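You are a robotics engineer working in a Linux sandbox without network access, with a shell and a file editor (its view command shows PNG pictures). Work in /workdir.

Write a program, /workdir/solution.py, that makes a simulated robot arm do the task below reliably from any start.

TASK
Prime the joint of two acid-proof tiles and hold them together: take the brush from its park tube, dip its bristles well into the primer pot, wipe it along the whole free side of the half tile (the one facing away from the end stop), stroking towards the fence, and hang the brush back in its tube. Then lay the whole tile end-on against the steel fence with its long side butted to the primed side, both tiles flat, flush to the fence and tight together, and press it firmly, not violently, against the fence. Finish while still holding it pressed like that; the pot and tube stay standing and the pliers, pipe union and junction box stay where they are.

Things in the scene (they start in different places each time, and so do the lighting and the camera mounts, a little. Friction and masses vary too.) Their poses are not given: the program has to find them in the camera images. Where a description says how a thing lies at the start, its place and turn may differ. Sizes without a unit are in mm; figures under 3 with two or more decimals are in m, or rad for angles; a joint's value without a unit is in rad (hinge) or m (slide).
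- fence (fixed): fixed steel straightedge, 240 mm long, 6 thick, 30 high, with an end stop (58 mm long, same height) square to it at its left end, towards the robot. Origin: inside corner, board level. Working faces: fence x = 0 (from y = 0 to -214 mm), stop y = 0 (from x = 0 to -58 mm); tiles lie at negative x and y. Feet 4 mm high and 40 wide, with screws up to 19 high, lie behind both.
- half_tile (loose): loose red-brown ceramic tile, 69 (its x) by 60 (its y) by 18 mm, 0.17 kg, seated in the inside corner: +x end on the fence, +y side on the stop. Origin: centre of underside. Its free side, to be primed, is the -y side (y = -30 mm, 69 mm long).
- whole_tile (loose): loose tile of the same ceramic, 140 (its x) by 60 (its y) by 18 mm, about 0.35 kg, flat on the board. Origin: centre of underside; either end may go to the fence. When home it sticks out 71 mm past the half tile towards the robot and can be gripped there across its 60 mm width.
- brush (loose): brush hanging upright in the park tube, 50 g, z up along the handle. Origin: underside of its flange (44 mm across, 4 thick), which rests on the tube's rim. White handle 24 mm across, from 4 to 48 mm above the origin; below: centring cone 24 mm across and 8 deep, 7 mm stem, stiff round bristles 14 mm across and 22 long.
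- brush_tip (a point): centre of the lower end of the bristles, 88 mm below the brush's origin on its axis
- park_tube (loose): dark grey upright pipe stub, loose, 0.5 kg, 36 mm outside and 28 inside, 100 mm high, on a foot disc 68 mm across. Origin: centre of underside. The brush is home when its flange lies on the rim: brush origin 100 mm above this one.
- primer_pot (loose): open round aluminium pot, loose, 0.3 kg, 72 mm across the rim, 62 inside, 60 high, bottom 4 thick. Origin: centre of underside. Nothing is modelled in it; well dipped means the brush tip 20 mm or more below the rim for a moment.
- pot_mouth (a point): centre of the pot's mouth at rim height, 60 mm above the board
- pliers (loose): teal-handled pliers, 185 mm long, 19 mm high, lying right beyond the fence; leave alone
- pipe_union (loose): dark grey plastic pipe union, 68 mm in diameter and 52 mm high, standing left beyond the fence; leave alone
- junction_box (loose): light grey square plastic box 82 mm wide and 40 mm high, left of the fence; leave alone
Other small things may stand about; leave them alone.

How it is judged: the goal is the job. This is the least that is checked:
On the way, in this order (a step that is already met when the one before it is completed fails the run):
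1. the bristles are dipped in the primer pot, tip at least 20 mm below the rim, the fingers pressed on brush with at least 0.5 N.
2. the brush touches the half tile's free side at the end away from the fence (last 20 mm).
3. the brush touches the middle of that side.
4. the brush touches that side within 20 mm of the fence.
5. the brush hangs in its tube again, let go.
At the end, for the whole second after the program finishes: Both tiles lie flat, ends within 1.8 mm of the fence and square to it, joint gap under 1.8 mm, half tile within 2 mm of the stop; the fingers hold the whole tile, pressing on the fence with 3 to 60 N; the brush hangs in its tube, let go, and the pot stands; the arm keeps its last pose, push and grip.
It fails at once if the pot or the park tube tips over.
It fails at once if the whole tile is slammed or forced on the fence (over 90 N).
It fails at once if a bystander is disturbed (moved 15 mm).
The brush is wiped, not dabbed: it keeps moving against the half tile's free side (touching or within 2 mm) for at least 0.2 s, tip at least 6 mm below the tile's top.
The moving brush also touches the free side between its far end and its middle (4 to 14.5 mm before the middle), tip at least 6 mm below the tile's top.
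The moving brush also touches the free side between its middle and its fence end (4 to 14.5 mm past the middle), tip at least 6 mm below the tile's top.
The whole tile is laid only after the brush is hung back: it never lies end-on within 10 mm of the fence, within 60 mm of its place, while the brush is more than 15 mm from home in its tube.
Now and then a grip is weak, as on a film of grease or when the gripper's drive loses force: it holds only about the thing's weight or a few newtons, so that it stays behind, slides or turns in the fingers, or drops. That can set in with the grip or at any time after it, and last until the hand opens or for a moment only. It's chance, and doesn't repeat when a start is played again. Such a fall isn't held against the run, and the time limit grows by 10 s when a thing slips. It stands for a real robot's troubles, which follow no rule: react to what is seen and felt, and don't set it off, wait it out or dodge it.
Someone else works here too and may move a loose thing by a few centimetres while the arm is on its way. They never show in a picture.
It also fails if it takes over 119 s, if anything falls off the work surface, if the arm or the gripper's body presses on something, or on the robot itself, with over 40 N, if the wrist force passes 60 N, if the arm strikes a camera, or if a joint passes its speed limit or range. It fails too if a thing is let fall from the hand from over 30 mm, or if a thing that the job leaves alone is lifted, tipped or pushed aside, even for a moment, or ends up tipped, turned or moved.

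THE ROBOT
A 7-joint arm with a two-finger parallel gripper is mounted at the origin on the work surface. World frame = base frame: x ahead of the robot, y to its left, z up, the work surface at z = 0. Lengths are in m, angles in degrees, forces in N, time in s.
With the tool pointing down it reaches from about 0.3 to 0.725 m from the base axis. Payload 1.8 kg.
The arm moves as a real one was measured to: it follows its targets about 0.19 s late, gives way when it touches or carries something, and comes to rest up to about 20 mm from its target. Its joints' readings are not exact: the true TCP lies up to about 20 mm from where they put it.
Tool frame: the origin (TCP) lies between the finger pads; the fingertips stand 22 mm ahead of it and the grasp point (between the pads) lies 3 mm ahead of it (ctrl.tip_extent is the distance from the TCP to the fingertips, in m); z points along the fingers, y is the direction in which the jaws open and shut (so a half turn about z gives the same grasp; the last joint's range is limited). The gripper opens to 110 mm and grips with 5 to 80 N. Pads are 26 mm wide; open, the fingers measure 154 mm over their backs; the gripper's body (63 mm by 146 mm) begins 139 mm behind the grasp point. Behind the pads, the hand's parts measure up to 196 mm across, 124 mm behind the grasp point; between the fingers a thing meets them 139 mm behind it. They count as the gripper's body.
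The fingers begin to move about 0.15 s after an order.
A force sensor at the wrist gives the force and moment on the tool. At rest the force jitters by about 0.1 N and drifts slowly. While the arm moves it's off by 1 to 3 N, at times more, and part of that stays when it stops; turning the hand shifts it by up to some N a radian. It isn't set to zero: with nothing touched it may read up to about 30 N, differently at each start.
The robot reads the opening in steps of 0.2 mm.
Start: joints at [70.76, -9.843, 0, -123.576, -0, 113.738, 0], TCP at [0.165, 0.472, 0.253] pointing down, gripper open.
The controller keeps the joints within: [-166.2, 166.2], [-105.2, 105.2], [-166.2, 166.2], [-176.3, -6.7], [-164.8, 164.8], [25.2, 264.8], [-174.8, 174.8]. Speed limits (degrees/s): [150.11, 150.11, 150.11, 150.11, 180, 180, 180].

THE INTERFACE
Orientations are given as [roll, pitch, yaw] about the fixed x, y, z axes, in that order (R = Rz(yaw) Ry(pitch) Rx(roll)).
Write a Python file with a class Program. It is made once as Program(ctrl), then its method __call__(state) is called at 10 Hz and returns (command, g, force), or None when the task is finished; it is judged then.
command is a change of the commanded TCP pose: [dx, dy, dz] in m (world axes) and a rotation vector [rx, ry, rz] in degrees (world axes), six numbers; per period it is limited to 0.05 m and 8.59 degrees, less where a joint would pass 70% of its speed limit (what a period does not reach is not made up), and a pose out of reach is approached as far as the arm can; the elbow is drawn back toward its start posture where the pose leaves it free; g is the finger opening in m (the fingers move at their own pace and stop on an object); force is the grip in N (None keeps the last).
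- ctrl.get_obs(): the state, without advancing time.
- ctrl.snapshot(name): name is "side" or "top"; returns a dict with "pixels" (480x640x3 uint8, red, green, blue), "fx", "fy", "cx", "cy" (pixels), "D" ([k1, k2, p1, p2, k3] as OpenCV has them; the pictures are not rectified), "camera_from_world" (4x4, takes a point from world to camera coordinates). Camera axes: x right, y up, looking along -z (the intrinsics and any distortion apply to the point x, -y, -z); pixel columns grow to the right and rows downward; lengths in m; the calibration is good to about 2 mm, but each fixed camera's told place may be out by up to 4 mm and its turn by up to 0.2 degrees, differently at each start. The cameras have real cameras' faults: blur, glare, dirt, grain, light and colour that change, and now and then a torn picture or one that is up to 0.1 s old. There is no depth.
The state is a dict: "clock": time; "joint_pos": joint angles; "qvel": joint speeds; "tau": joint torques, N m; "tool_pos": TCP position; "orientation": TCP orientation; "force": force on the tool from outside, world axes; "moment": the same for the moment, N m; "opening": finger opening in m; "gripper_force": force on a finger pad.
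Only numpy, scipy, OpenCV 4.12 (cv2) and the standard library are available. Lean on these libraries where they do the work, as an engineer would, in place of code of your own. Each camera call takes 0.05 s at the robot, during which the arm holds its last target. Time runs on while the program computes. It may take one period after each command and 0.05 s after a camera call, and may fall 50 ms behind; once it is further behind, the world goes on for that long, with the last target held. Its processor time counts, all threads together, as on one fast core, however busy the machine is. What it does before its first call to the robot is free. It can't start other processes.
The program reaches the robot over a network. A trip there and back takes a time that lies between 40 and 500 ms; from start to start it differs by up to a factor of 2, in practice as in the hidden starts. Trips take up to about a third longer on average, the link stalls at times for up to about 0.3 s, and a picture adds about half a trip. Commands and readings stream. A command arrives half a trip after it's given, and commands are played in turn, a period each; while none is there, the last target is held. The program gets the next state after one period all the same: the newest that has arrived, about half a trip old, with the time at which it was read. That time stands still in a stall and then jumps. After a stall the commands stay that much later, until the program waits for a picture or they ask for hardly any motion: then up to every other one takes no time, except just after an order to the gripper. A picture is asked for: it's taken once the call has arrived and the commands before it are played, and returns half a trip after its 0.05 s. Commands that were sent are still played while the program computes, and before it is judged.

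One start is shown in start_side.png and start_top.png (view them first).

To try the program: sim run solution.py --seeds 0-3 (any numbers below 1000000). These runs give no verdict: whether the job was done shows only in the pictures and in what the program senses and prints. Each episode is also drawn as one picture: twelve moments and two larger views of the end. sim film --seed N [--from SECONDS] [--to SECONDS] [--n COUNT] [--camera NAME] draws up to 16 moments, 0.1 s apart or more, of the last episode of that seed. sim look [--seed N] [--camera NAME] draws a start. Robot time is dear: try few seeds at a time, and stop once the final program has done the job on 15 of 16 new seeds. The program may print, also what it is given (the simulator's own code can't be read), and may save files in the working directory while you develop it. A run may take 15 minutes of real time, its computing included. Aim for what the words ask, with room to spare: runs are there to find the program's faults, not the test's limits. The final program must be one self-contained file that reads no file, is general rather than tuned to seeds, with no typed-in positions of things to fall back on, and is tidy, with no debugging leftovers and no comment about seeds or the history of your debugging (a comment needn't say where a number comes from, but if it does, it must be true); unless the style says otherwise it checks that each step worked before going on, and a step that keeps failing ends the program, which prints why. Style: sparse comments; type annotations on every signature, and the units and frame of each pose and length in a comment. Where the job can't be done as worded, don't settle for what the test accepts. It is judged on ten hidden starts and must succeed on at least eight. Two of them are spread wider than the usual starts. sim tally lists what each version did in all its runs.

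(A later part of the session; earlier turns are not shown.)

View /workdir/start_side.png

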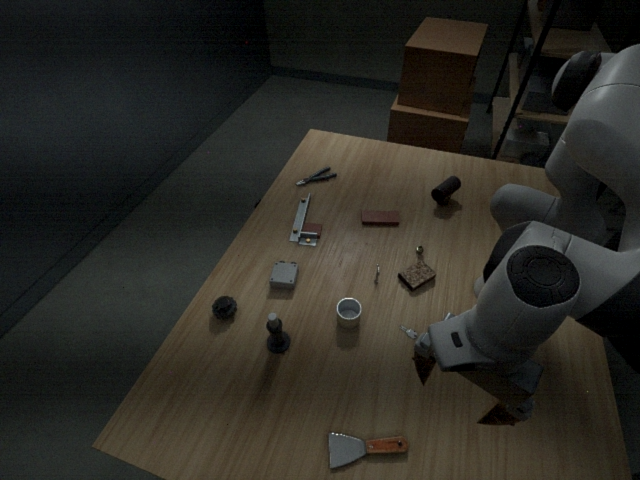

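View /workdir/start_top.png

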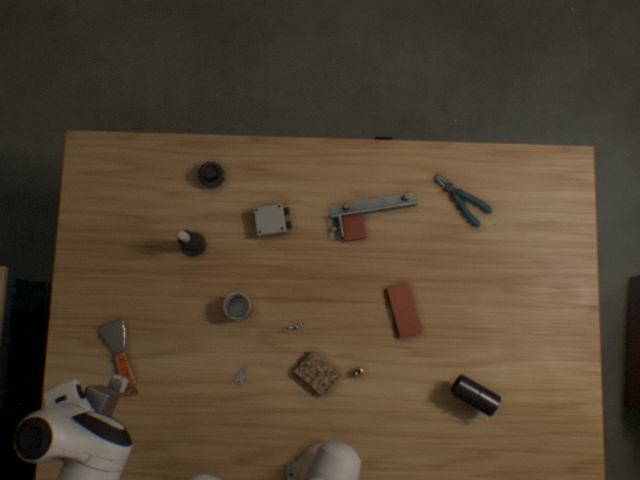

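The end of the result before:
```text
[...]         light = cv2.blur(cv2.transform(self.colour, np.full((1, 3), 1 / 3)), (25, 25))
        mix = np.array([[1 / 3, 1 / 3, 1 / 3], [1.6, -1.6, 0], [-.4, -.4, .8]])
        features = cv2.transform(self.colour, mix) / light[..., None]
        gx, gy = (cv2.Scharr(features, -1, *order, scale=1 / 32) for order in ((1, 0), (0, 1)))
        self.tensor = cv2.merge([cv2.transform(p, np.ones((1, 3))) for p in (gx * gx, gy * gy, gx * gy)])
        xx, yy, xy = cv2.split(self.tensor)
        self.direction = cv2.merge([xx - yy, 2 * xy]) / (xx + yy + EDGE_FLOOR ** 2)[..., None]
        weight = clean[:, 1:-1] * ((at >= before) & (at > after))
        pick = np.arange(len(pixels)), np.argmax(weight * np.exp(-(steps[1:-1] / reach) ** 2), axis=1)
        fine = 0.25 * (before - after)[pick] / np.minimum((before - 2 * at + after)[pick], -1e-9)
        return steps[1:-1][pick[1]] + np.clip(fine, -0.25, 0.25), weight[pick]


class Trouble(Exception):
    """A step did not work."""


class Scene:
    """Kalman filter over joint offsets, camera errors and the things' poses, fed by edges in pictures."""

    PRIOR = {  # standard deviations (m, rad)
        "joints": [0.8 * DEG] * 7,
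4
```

```bash
cd /workdir && sim run solution.py --seeds 200-207 2>&1 | tee out_final1.txt
```

```text
seed 200: ran (71.13 s, 1.69 s of it while the program computed)
  peaks (forces smoothed over 0.04 s; joint_speed as a share of its limit): {'wrist_N': 20.29, 'joint_speed': 0.57}
  printed:
     12.7 s  brush taken
     18.3 s  brush dipped 56 mm below the rim
     32.5 s  side wiped from 65 to 8 mm off the fence, tip 5 to 7 mm above the board, 1.6 to 2.7 N
     42.8 s  brush hung back
     51.8 s  tile taken
     69.6 s  done: pushing with 17 N at the fence and 8 N at the joint; by the arm's reckoning the tile is off by [0.4 1.7 0.5] mm, [-0.1  0.2  0.9] degrees
seed 201: ran (76.16 s, 1.76 s of it while the program computed)
  peaks (forces smoothed over 0.04 s; joint_speed as a share of its limit): {'wrist_N': 21.36, 'joint_speed': 0.57}
  printed:
     15.5 s  brush taken
     21.6 s  brush dipped 56 mm below the rim
     35.7 s  side wiped from 65 to 9 mm off the fence, tip 5 to 7 mm above the board, 1.6 to 3.3 N
     46.4 s  brush hung back
     55.4 s  tile taken
     74.5 s  done: pushing with 19 N at the fence and 9 N at the joint; by the arm's reckoning the tile is off by [1.7 1.2 0.4] mm, [-0.   0.1  1.3] degrees
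seed 202: ran (71.6 s, 1.44 s of it while the program computed)
  peaks (forces smoothed over 0.04 s; joint_speed as a share of its limit): {'wrist_N': 20.62, 'joint_speed': 0.38}
  printed:
     12.9 s  brush taken
     20.0 s  brush dipped 56 mm below the rim
     33.3 s  side wiped from 63 to 8 mm off the fence, tip 5 to 6 mm above the board, 1.5 to 3.1 N
     42.4 s  brush hung back
     51.5 s  tile taken
     70.1 s  done: pushing with 18 N at the fence and 9 N at the joint; by the arm's reckoning the tile is off by [ 1.2  0.7 -0.2] mm, [-0.   0.1  0.8] degrees
seed 203: ran (75.04 s, 1.27 s of it while the program computed)
  peaks (forces smoothed over 0.04 s; joint_speed as a share of its limit): {'wrist_N': 20.22, 'joint_speed': 0.57}; upsets: ['primer_pot was moved 23 mm at 16.9 s']
  printed:
     14.7 s  brush taken
     17.6 s  the pot has moved by 21 mm
     21.7 s  brush dipped 56 mm below the rim
     35.1 s  side wiped from 66 to 8 mm off the fence, tip 5 to 7 mm above the board, 1.7 to 3.0 N
     45.5 s  brush hung back
     54.8 s  tile taken
     73.5 s  done: pushing with 18 N at the fence and 9 N at the joint; by the arm's reckoning the tile is off by [-0.1  0.2  0.6] mm, [-0.1  0.1  0.8] degrees
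seed 204: ran (74.55 s, 1.55 s of it while the program computed)
  peaks (forces smoothed over 0.04 s; joint_speed as a share of its limit): {'wrist_N': 21.14, 'joint_speed': 0.35}
  printed:
     11.1 s  prime: poor grip: 20 mm, 33 N
     16.4 s  brush taken
     22.2 s  brush dipped 56 mm below the rim
     36.4 s  side wiped from 65 to 7 mm off the fence, tip 5 to 7 mm above the board, 1.5 to 2.5 N
     45.4 s  brush hung back
     55.3 s  tile taken
     73.0 s  done: pushing with 19 N at the fence and 9 N at the joint; by the arm's reckoning the tile is off by [0.2 0.2 0.7] mm, [-0.   0.3  1. ] degrees
seed 205: ran (93.59 s, 2.11 s of it while the program computed)
  peaks (forces smoothed over 0.04 s; joint_speed as a share of its limit): {'wrist_N': 20.96, 'joint_speed': 0.37}; upsets: ['primer_pot was moved 21 mm at 9.8 s']
  printed:
     15.5 s  brush taken
     18.6 s  the pot has moved by 25 mm
     24.0 s  brush dipped 56 mm below the rim
     41.0 s  side wiped from 65 to 7 mm off the fence, tip 4 to 5 mm above the board, 1.2 to 2.8 N
     52.0 s  brush hung back
     60.5 s  tile taken
     63.1 s  lay: it slipped in the fingers by 5 mm and 8 degrees
     72.7 s  tile taken
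     91.8 s  done: pushing with 18 N at the fence and 9 N at the joint; by the arm's reckoning the tile is off by [1.1 1.4 0.5] mm, [-0.1  0.3  1.4] degrees
seed 206: ran (85.56 s, 1.57 s of it while the program computed)
  peaks (forces smoothed over 0.04 s; joint_speed as a share of its limit): {'wrist_N': 21.69, 'joint_speed': 0.47}; upsets: ['primer_pot was moved 22 mm at 19.8 s']
  printed:
     17.4 s  brush taken
     20.7 s  the pot has moved by 25 mm
     26.1 s  brush dipped 56 mm below the rim
     42.5 s  side wiped from 67 to 7 mm off the fence, tip 5 to 6 mm above the board, 1.6 to 2.7 N
     53.4 s  brush hung back
     62.9 s  tile taken
     83.8 s  done: pushing with 19 N at the fence and 9 N at the joint; by the arm's reckoning the tile is off by [ 4.7 -0.2  0.8] mm, [-0.   0.2  1. ] degrees
seed 207: ran (74.16 s, 1.56 s of it while the program computed)
  peaks (forces smoothed over 0.04 s; joint_speed as a share of its limit): {'wrist_N': 21.36, 'joint_speed': 0.32}; upsets: ['primer_pot was moved 16 mm at 2.6 s']
  printed:
     13.4 s  brush taken
     16.1 s  the pot has moved by 17 mm
     20.8 s  brush dipped 56 mm below the rim
     36.3 s  side wiped from 64 to 9 mm off the fence, tip 4 to 6 mm above the board, 1.5 to 3.5 N
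     45.7 s  brush hung back
     54.7 s  tile taken
     72.6 s  done: pushing with 19 N at the fence and 9 N at the joint; by the arm's reckoning the tile is off by [1.9 1.4 0.4] mm, [-0.   0.3  1.2] degrees
seed 200 drawn, picture: /workdir/pics/film_72_200.png
seed 201 drawn, picture: /workdir/pics/film_72_201.png
seed 202 drawn, picture: /workdir/pics/film_72_202.png
seed 203 drawn, picture: /workdir/pics/film_72_203.png
seed 204 drawn, picture: /workdir/pics/film_72_204.png
seed 205 drawn, picture: /workdir/pics/film_72_205.png
seed 206 drawn, picture: /workdir/pics/film_72_206.png
seed 207 drawn, picture: /workdir/pics/film_72_207.png
8 run
```

```bash
cd /workdir && sim run solution.py --seeds 208-215 2>&1 | tee out_final2.txt; sim tally | tail -25
```

View /workdir/pics/film_72_206.png

View /workdir/pics/film_72_205.png

```text
seed 208: ran (71.94 s, 1.73 s of it while the program computed)
  peaks (forces smoothed over 0.04 s; joint_speed as a share of its limit): {'wrist_N': 20.29, 'joint_speed': 0.45}
  printed:
     14.6 s  brush taken
     20.1 s  brush dipped 56 mm below the rim
     35.2 s  side wiped from 66 to 8 mm off the fence, tip 5 to 6 mm above the board, 1.5 to 2.6 N
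     44.2 s  brush hung back
     52.6 s  tile taken
     70.3 s  done: pushing with 18 N at the fence and 9 N at the joint; by the arm's reckoning the tile is off by [3.8 1.4 0.3] mm, [-0.1  0.3  0.7] degrees
seed 209: ran (83.03 s, 1.43 s of it while the program computed)
  peaks (forces smoothed over 0.04 s; joint_speed as a share of its limit): {'wrist_N': 21.57, 'joint_speed': 0.4}
  printed:
     16.2 s  brush taken
     22.6 s  brush dipped 56 mm below the rim
     40.2 s  side wiped from 65 to 7 mm off the fence, tip 4 to 5 mm above the board, 1.7 to 2.9 N
     52.1 s  brush hung back
     62.3 s  tile taken
     81.3 s  done: pushing with 19 N at the fence and 8 N at the joint; by the arm's reckoning the tile is off by [0.7 1.  1. ] mm, [-0.1  0.   0.3] degrees
seed 210: ran (82.27 s, 1.29 s of it while the program computed)
  peaks (forces smoothed over 0.04 s; joint_speed as a share of its limit): {'wrist_N': 20.87, 'joint_speed': 0.47}; upsets: ['primer_pot was moved 23 mm at 16.7 s']
  printed:
     14.8 s  brush taken
     17.6 s  the pot has moved by 24 mm
     22.7 s  brush dipped 56 mm below the rim
     40.2 s  side wiped from 62 to 8 mm off the fence, tip 5 to 6 mm above the board, 1.4 to 3.3 N
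     51.4 s  brush hung back
     60.6 s  tile taken
     80.7 s  done: pushing with 19 N at the fence and 9 N at the joint; by the arm's reckoning the tile is off by [2.4 0.7 0.2] mm, [-0.   0.1  0.8] degrees
seed 211: ran (74.08 s, 1.68 s of it while the program computed)
  peaks (forces smoothed over 0.04 s; joint_speed as a share of its limit): {'wrist_N': 20.58, 'joint_speed': 0.46}; upsets: ['primer_pot was moved 22 mm at 14.8 s']
  printed:
     13.0 s  brush taken
     15.6 s  the pot has moved by 23 mm
     20.3 s  brush dipped 56 mm below the rim
     35.5 s  side wiped from 63 to 8 mm off the fence, tip 5 to 6 mm above the board, 1.6 to 3.2 N
     46.4 s  brush hung back
     54.5 s  tile taken
     72.5 s  done: pushing with 18 N at the fence and 9 N at the joint; by the arm's reckoning the tile is off by [ 0.3 -0.6  0.2] mm, [-0.   0.1  0.5] degrees
seed 212: ran (76.43 s, 1.5 s of it while the program computed)
  peaks (forces smoothed over 0.04 s; joint_speed as a share of its limit): {'wrist_N': 21.13, 'joint_speed': 0.36}
  printed:
     14.3 s  brush taken
     20.9 s  brush dipped 56 mm below the rim
     37.9 s  side wiped from 64 to 9 mm off the fence, tip 3 to 5 mm above the board, 1.5 to 3.4 N
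     48.2 s  brush hung back
     58.1 s  tile taken
     74.9 s  done: pushing with 19 N at the fence and 9 N at the joint; by the arm's reckoning the tile is off by [2.2 0.1 0.8] mm, [-0.1  0.1  0.9] degrees
seed 213: ran (70.06 s, 1.36 s of it while the program computed)
  peaks (forces smoothed over 0.04 s; joint_speed as a share of its limit): {'wrist_N': 20.62, 'joint_speed': 0.41}
  printed:
     12.5 s  brush taken
     17.9 s  brush dipped 56 mm below the rim
     30.3 s  side wiped from 65 to 9 mm off the fence, tip 5 to 6 mm above the board, 1.5 to 3.1 N
     39.4 s  brush hung back
     49.1 s  tile taken
     68.5 s  done: pushing with 18 N at the fence and 9 N at the joint; by the arm's reckoning the tile is off by [ 0.1  0.8 -0.2] mm, [-0.1  0.2  0.5] degrees
seed 214: ran (78.27 s, 1.51 s of it while the program computed)
  peaks (forces smoothed over 0.04 s; joint_speed as a share of its limit): {'wrist_N': 20.6, 'joint_speed': 0.36}; upsets: ['primer_pot was moved 24 mm at 3.3 s']
  printed:
     14.2 s  brush taken
     17.0 s  the pot has moved by 28 mm
     23.3 s  brush dipped 56 mm below the rim
     37.7 s  side wiped from 63 to 8 mm off the fence, tip 5 to 6 mm above the board, 1.1 to 3.0 N
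     48.3 s  brush hung back
     58.0 s  tile taken
     76.6 s  done: pushing with 18 N at the fence and 9 N at the joint; by the arm's reckoning the tile is off by [-2.3 -0.2  0.3] mm, [-0.   0.1  0.8] degrees
seed 215: ran (80.19 s, 1.62 s of it while the program computed)
  peaks (forces smoothed over 0.04 s; joint_speed as a share of its limit): {'wrist_N': 20.46, 'joint_speed': 0.57}; upsets: ['primer_pot was moved 25 mm at 2.8 s']
  printed:
     10.9 s  prime: poor grip: 21 mm, 19 N
     16.4 s  brush taken
     18.9 s  the pot has moved by 24 mm
     23.8 s  brush dipped 56 mm below the rim
     37.8 s  side wiped from 65 to 9 mm off the fence, tip 5 to 6 mm above the board, 1.6 to 2.9 N
     48.3 s  brush hung back
     58.0 s  tile taken
     78.5 s  done: pushing with 18 N at the fence and 10 N at the joint; by the arm's reckoning the tile is off by [0.1 1.7 0.2] mm, [-0.   0.2  1.7] degrees
seed 208 drawn, picture: /workdir/pics/film_80_208.png
seed 209 drawn, picture: /workdir/pics/film_80_209.png
seed 210 drawn, picture: /workdir/pics/film_80_210.png
seed 211 drawn, picture: /workdir/pics/film_80_211.png
seed 212 drawn, picture: /workdir/pics/film_80_212.png
seed 213 drawn, picture: /workdir/pics/film_80_213.png
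seed 214 drawn, picture: /workdir/pics/film_80_214.png
seed 215 drawn, picture: /workdir/pics/film_80_215.png
8 run
versions 1-4: 15 runs
version 5, dev/ex3.py: 3 runs, on seeds 5,7,9; peak wrist force 2 N, highest fall 0 mm, largest shift of a thing to be left alone 0 mm
version 6, dev/dbg.py: 10 runs, on seeds 0-9; peak wrist force 24 N, highest fall 0 mm, largest shift of a thing to be left alone 105 mm
version 7, dev/dbg.py: 4 runs, on seeds 3,6,8-9; peak wrist force 24 N, highest fall 0 mm, largest shift of a thing to be left alone 0 mm
version 8, dev/dbg.py: 4 runs, on seeds 8,10-12; peak wrist force 24 N, highest fall 6 mm, largest shift of a thing to be left alone 104 mm
version 9, dev/dbg.py: 4 runs, on seeds 10-13; peak wrist force 23 N, highest fall 0 mm, largest shift of a thing to be left alone 22 mm
version 10, dev/dbg.py: 4 runs, on seeds 11-12,14-15; peak wrist force 24 N, highest fall 0 mm, largest shift of a thing to be left alone 0 mm
version 11, dev/inj_a.py: 2 runs, on seeds 16-17; peak wrist force 21 N, highest fall 104 mm, largest shift of a thing to be left alone 0 mm
version 12, dev/inj_b.py: 2 runs, on seeds 18-19; peak wrist force 22 N, highest fall 13 mm, largest shift of a thing to be left alone 0 mm
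version 13, dev/inj_b.py: 2 runs, on seeds 16,22; peak wrist force 20 N, highest fall 0 mm, largest shift of a thing to be left alone 0 mm
version 14, dev/inj_a.py: 2 runs, on seeds 20-21; peak wrist force 22 N, highest fall 0 mm, largest shift of a thing to be left alone 0 mm
version 15, dev/dbg.py: 12 runs, on seeds 22,100-110; peak wrist force 25 N, highest fall 0 mm, largest shift of a thing to be left alone 0 mm
version 16, solution.py as it stands: 16 runs, on seeds 200-215; peak wrist force 22 N, highest fall 0 mm, largest shift of a thing to be left alone 45 mm
```

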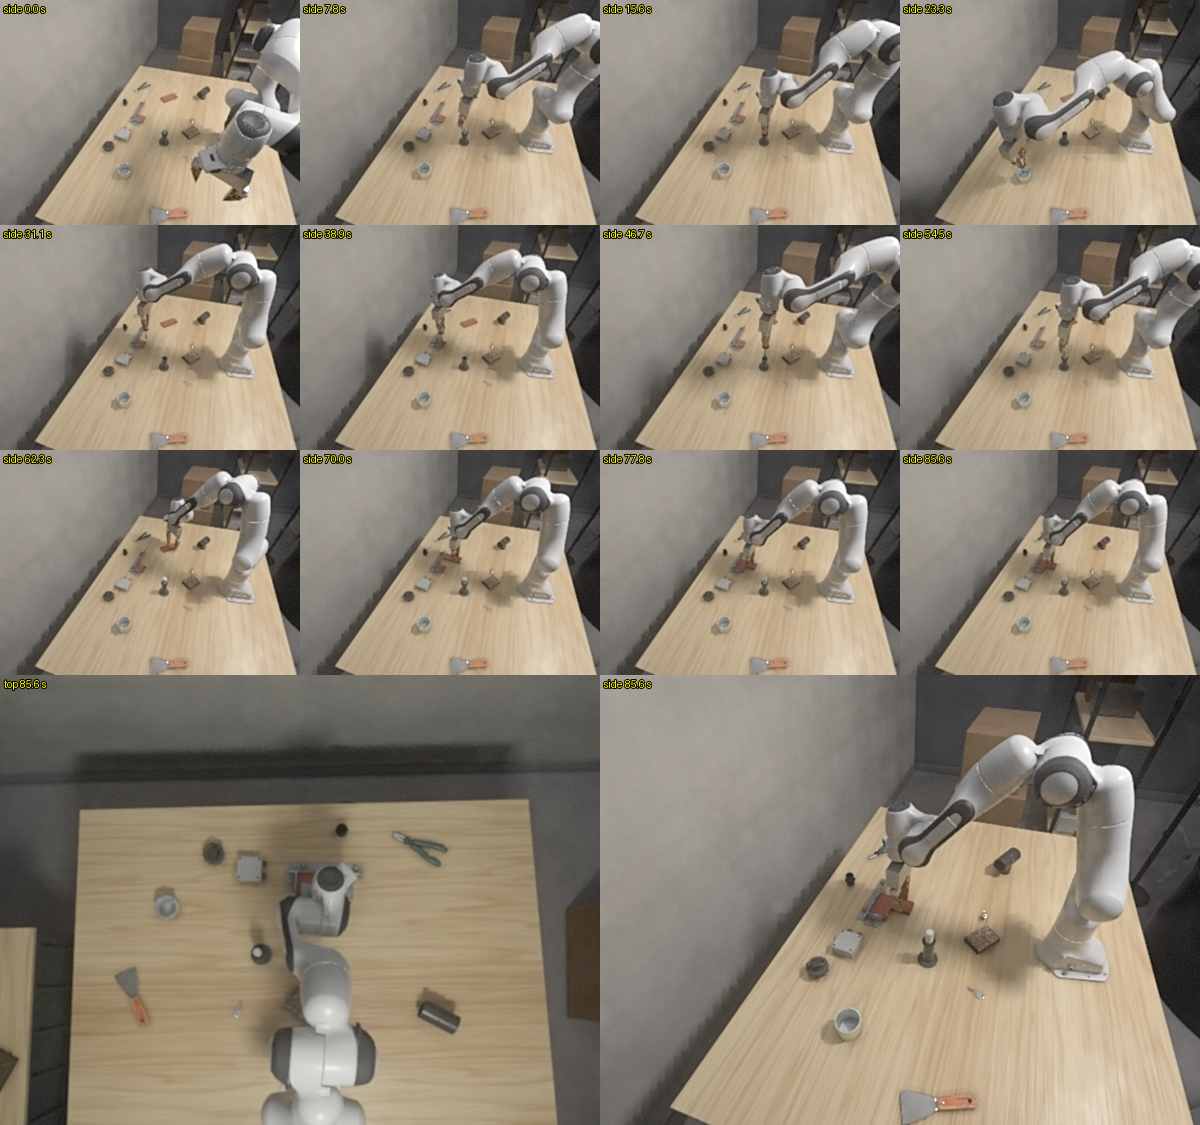

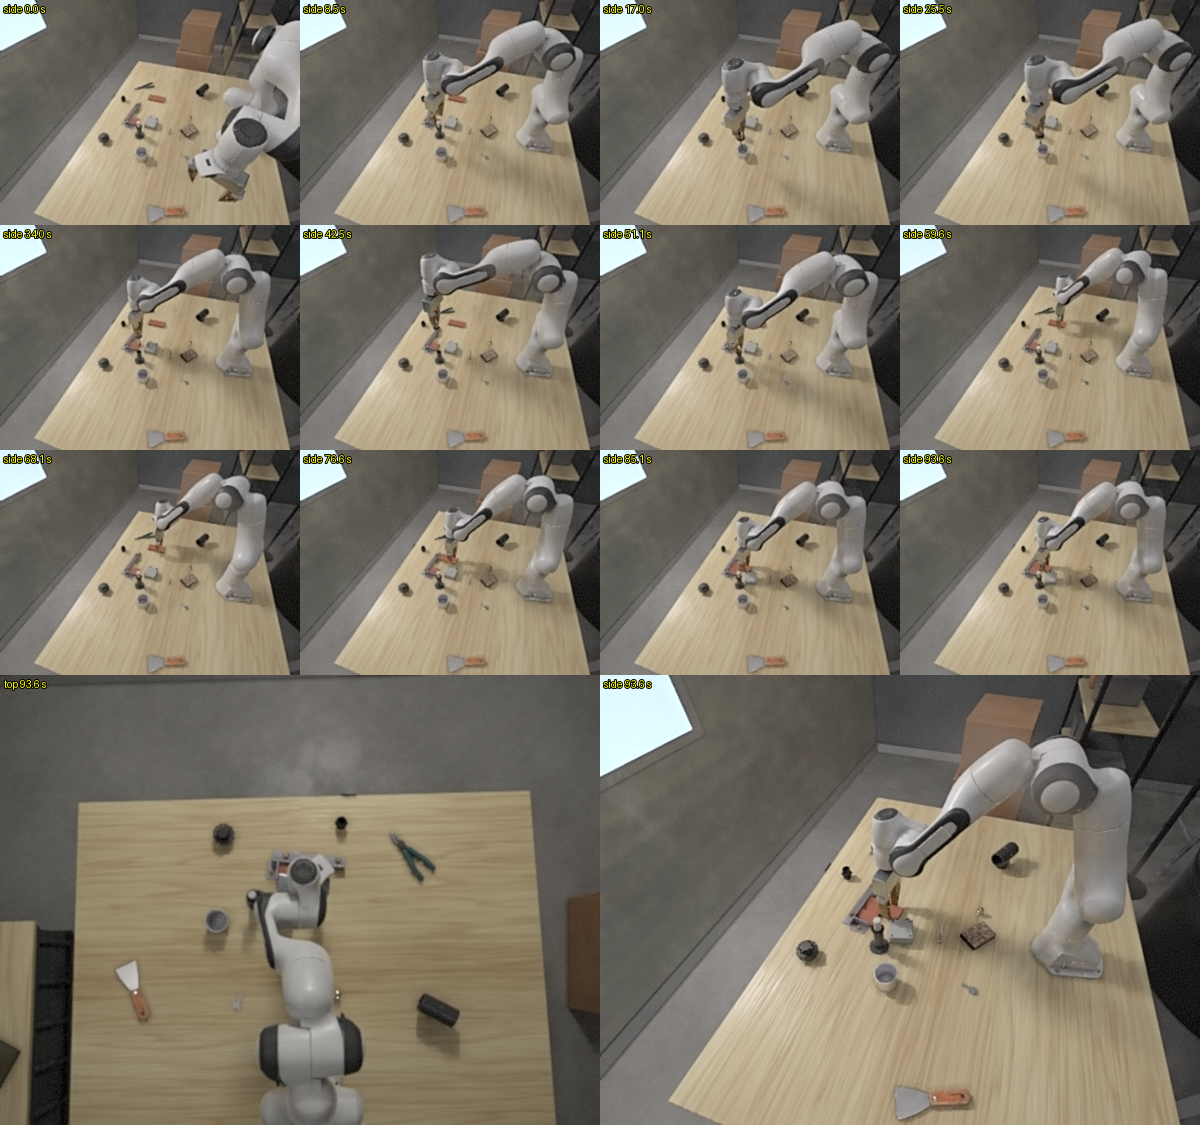

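```bash
cd /workdir && sim look --seed 205 --camera top; sim film --seed 205 --from 76 --to 93 --n 8 --camera side; sim tally --help 2>&1 | head -20; ls dev data | head -80
```

```text
picture: /workdir/pics/look_3.png
picture: /workdir/pics/part_1_205.png
usage: sim tally [-h] [program]

positional arguments:
  program

options:
  -h, --help  show this help message and exit
data:
ex1_4962.pkl
ex1_4963.pkl
ex2_8785.pkl
ex3_9545.pkl
ex3_9546.pkl
ex3_9547.pkl
r_12250.pkl
r_12695.pkl
r_12726.pkl
r_13420.pkl
r_16750.pkl
r_17279.pkl
r_17282.pkl
r_17434.pkl
r_8531.pkl
r_8532.pkl
r_8535.pkl
r_8537.pkl
s0.pkl
s1.pkl
s10.pkl
s11.pkl
s2.pkl
s3.pkl
s4.pkl
s5.pkl
s6.pkl
s7.pkl
s8.pkl
s9.pkl

dev:
build.sh
cap.py
common.py
dbg.py
ed.py
ex1.py
ex2.py
ex3.py
fit.py
fit2.py
fit3.py
fit4.py
hfit.py
inj.sh
inj_a.py
inj_b.py
kin.py
logger.py
mont.py
ov.py
ov2.py
part1.py
part2.py
part3.py
part4.py
pl.py
rect.py
t1.py
t2.py
t3.py
t4.py
t5.py
t6.py
t7.py
v1.py
v2.py
v3.py
z.py
```

View /workdir/pics/look_3.png

View /workdir/pics/part_1_205.png

```bash
cd /workdir && cat dev/cap.py dev/common.py dev/logger.py dev/rect.py; ls pics | head -150
```

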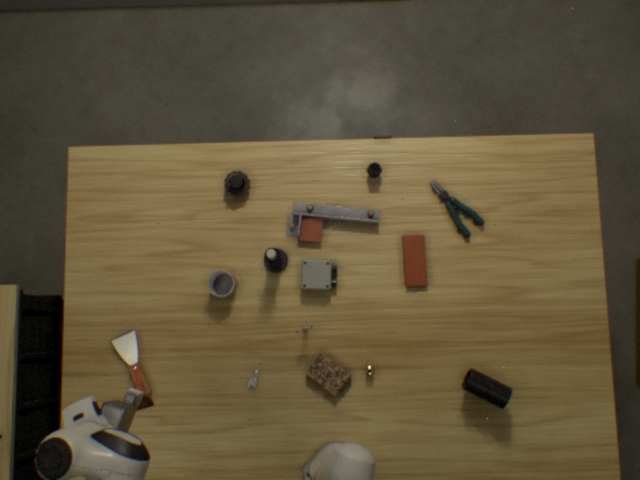

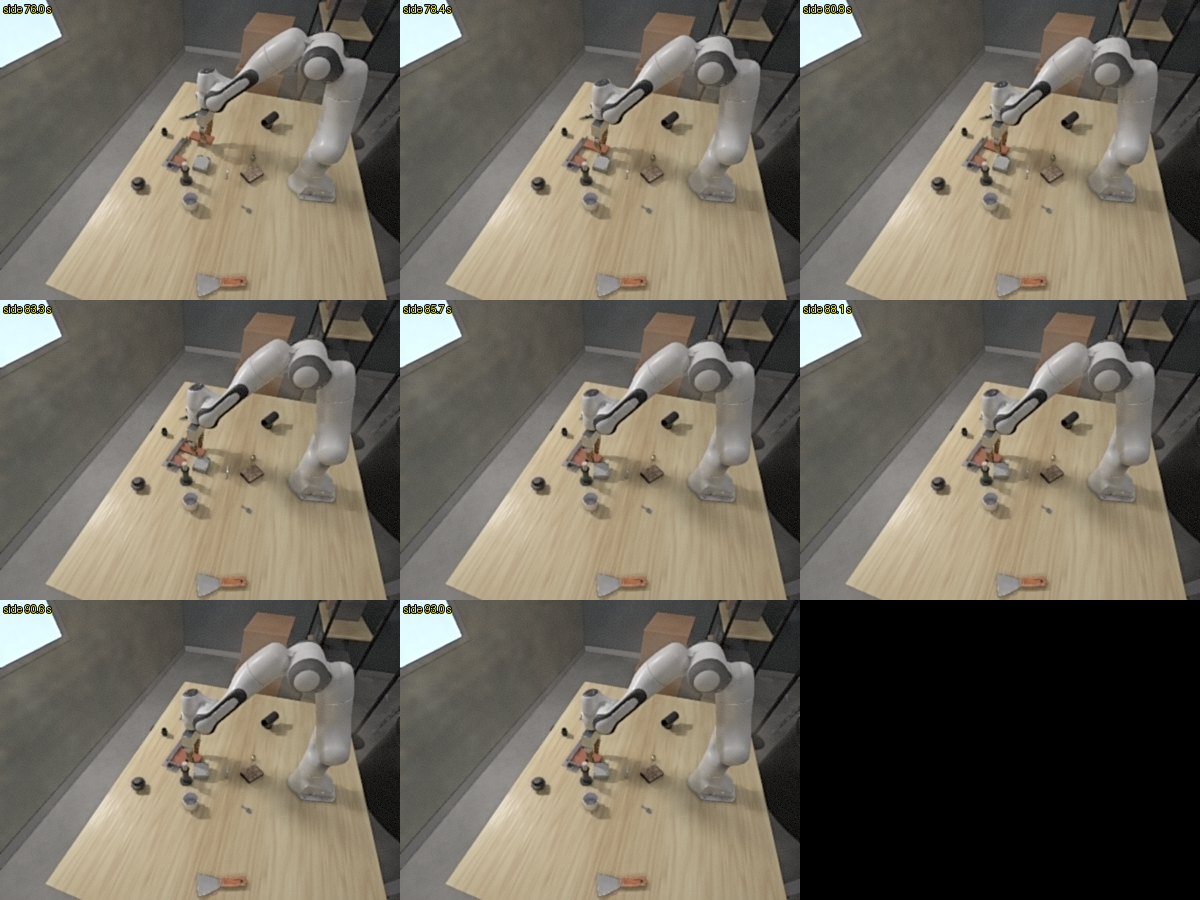

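```text
import numpy as np, pickle, time, os
class Program:
    def __init__(s, ctrl):
        s.c=ctrl; s.n=0
    def __call__(s, st):
        out={'st':st,'top':[],'side':[]}
        for i in range(3):
            for n in ('top','side'):
                out[n].append(s.c.snapshot(n))
        f='/workdir/data/cap_%d_%d.pkl'%(time.time()*1000,os.getpid())
        pickle.dump(out,open(f,'wb'))
        print(f)
        return None
import pickle,cv2,numpy as np
from scipy.spatial.transform import Rotation as Rot
def proj(s,P):
    P=np.atleast_2d(P); T=s['camera_from_world']; q=P@T[:3,:3].T+T[:3,3]
    x=q[:,0]/-q[:,2]; y=-q[:,1]/-q[:,2]; r=1+s['D'][0]*(x*x+y*y)
    return np.c_[s['fx']*x*r+s['cx'],s['fy']*y*r+s['cy']]
def crop(s,P,h,f,pts=(),gain=None):
    u=proj(s,P)[0].round(); M=np.array([[f,0,f*(h-u[0])],[0,f,f*(h-u[1])]],float)
    im=cv2.warpAffine(s['pixels'][:,:,::-1],M,(int(2*h*f),)*2,flags=cv2.INTER_CUBIC)
    if gain: im=np.clip(im*(gain/np.median(im)),0,255).astype(np.uint8)
    for p in pts:
        v=M@np.r_[proj(s,p)[0],1]; cv2.circle(im,tuple(v.round().astype(int)),2,(0,255,0),-1)
    return im
def grid(ims,n):
    while len(ims)%n: ims=ims+[ims[0]*0]
    return np.vstack([np.hstack(ims[i:i+n]) for i in range(0,len(ims),n)])
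def plot(series,fn,W=1500,H=220):
    rows=[]
    for name,t,Y in series:
        Y=np.asarray(Y,float).reshape(len(t),-1); t=np.asarray(t); im=np.full((H,W,3),255,np.uint8); lo,hi=np.nanmin(Y),np.nanmax(Y)+1e-9
        X=(t-t[0])/(t[-1]-t[0])*(W-60)+50
        for s in np.arange(np.ceil(t[0]),t[-1],1 if t[-1]-t[0]<40 else 5):
            x=int((s-t[0])/(t[-1]-t[0])*(W-60)+50); cv2.line(im,(x,0),(x,H),(230,230,230)); cv2.putText(im,'%d'%s,(x,H-2),0,.35,(0,0,0))
        for v in np.linspace(lo,hi,6):
            y=int((hi-v)/(hi-lo)*(H-30)+12); cv2.line(im,(50,y),(W,y),(230,230,230)); cv2.putText(im,'%.1f'%v,(0,y+3),0,.38,(0,0,0))
        for k in range(Y.shape[1]):
            cv2.polylines(im,[np.c_[X,(hi-Y[:,k])/(hi-lo)*(H-30)+12].astype(np.int32)],False,[(0,0,255),(0,160,0),(255,0,0),(0,0,0),(200,0,200),(0,160,200),(150,150,0)][k%7],1,cv2.LINE_AA)
        cv2.putText(im,name,(60,14),0,.5,(0,0,0)); rows.append(im)
    cv2.imwrite(fn,np.vstack(rows))

import pickle, os, time, traceback
DEBUG = True
INJECT = None
np.set_printoptions(precision=2, suppress=True, linewidth=170)
_P = Program
class Program(_P):
    def __init__(s, ctrl):
        super().__init__(ctrl); s.log=[]; s.pics=[]; s.notes=[]
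    def shoot(s, camera="side"):
        shot=super().shoot(camera); s.pics.append((camera,shot.data,s.arm.state,s.scene.mean.copy(),s.scene.cov.copy(),s.scene.grip.copy())); return shot
    def say(s,t): s.notes.append((s.arm.state['clock'],t)); super().say(t)
    def job(s):
        yield from super().job()
        if s.arm.state['clock']>106 or INJECT: return
        s.watch=None; a=s.arm; a.rest(); yield from a.wait(1.0)
        yield from s.fingers(0.095); top,side=yield from s.stand_aside()
        sc=s.scene; out=[]
        for t in (top,s.shoot('top')):
            home=sc.place('fence'); c=np.linalg.inv(home)
            # rectified top view of the joint, 0.5 mm per pixel
            X,Y=np.meshgrid(np.arange(.03,-.16,-.0005),np.arange(.03,-.15,-.0005),indexing='ij')
            u=sc.pixels(t,'fence',np.dstack([X,Y,X*0+.018])); out.append(sample(t.data['pixels'].astype(np.float32),u,cv2.INTER_CUBIC))
        im=np.mean(out,0); cv2.imwrite('/workdir/pics/end_%d.png'%os.getpid(),np.clip(im*140/np.median(im),0,255)[:,:,::-1].astype(np.uint8))
        sc.observe(top,'fence',FENCE,2); sc.reset('tile',np.r_[apply(home,(-.07,-.09,0))[:2],sc.get('fence')[2]]); r=sc.observe(top,'tile',TILE,3)
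        s.say(f"AFTER {r:.2f} {s.tile_offset(sc.place('tile'))[[0,1,5]]*(1e3,1e3,57.3)}")
    def __call__(s, st):
        if INJECT and INJECT[2]=='grease' and getattr(s,'inj',0) and st['gripper_force']>1 and st['clock']<getattr(s,'t_end',999): st=dict(st,gripper_force=60.)
        try: r=super().__call__(st)
        except Exception: print(traceback.format_exc()); r=None
        if r is not None and INJECT:
            key,dt,kind=INJECT; t=[x for x,n in s.notes if n.startswith(key)]
            if t and st['clock']>t[0]+dt and not getattr(s,'inj_done',0):
                s.inj=getattr(s,'inj',0)+1
                if s.inj==1: print('INJECT',kind,st['clock'],st['tool_pos'])
                if kind=='drop': r=(r[0],st['opening']+.012 if s.inj==1 else s.g_inj,r[2]); s.g_inj=r[1]; s.inj_done=s.inj>=4
                else:
                    s.inj_done=r[1]>.01
                    if s.inj_done: s.t_end=st['clock']+1.5
                    if not s.inj_done: r=(r[0],r[1],5.0)
        a=s.arm; s.log.append(dict(st=st,ref=a.ref,pose=a.pose,trim=a.trim.copy(),zero=a.zero,g=s.opening,push=a.push.copy(),err=a.error,mean=s.scene.mean.copy(),grip=s.scene.grip))
        if r is None or st['clock']>117.5:
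            f='/workdir/data/r_%d.pkl'%os.getpid(); pickle.dump((s.log,s.pics),open(f,'wb')); print(f); return None
        return r
from common import *
ims=[]
for i,(cx,cy,th) in ((0,(.63,.0,0)),(3,(.63,0,0))):
    d=pickle.load(open(f'data/s{i}.pkl','rb'))['top']; im=np.mean([x['pixels'] for x in d],0).astype(np.uint8)
    for z in (.004,):
        X,Y=np.meshgrid(np.arange(.74,.54,-.0004),np.arange(.1,-.26,-.0004),indexing='ij')
        u=proj(d[0],np.c_[X.ravel(),Y.ravel(),X.ravel()*0+z]).reshape(*X.shape,2).astype(np.float32)
        ims.append(cv2.remap(im[:,:,::-1],u,None,cv2.INTER_CUBIC))
cv2.imwrite('pics/z.png',np.hstack(ims))
end_10900.png
end_10901.png
end_10903.png
end_10904.png
end_12250.png
end_12695.png
end_12726.png
end_13420.png
end_16750.png
end_17279.png
end_17282.png
end_17434.png
end_17625.png
end_17627.png
end_17629.png
end_17630.png
end_3945.png
end_3947.png
end_8531.png
end_8532.png
end_8535.png
end_8537.png
film_14_0.png
film_14_1.png
film_15_3.png
film_18_5.png
film_18_7.png
film_18_9.png
film_20_0.png
film_20_1.png
film_28_2.png
film_28_3.png
film_28_4.png
film_28_5.png
film_28_6.png
film_28_7.png
film_28_8.png
film_28_9.png
film_32_3.png
film_32_6.png
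film_32_8.png
film_32_9.png
film_36_10.png
film_36_11.png
film_36_12.png
film_36_8.png
film_40_10.png
film_40_11.png
film_40_12.png
film_40_13.png
film_44_11.png
film_44_12.png
film_44_14.png
film_44_15.png
film_46_16.png
film_46_17.png
film_48_18.png
film_48_19.png
film_51_16.png
film_51_22.png
film_52_20.png
film_52_21.png
film_64_100.png
film_64_101.png
film_64_102.png
film_64_103.png
film_64_104.png
film_64_105.png
film_64_106.png
film_64_107.png
film_64_108.png
film_64_109.png
film_64_110.png
film_64_22.png
film_72_200.png
film_72_201.png
film_72_202.png
film_72_203.png
film_72_204.png
film_72_205.png
film_72_206.png
film_72_207.png
film_80_208.png
film_80_209.png
film_80_210.png
film_80_211.png
film_80_212.png
film_80_213.png
film_80_214.png
film_80_215.png
h_side0.png
h_side1.png
h_top0.png
h_top1.png
look_1.png
look_3.png
m_side0.png
m_side1.png
m_top0.png
m_top1.png
p.png
p3.png
part_0_17.png
part_1_205.png
z.png
```

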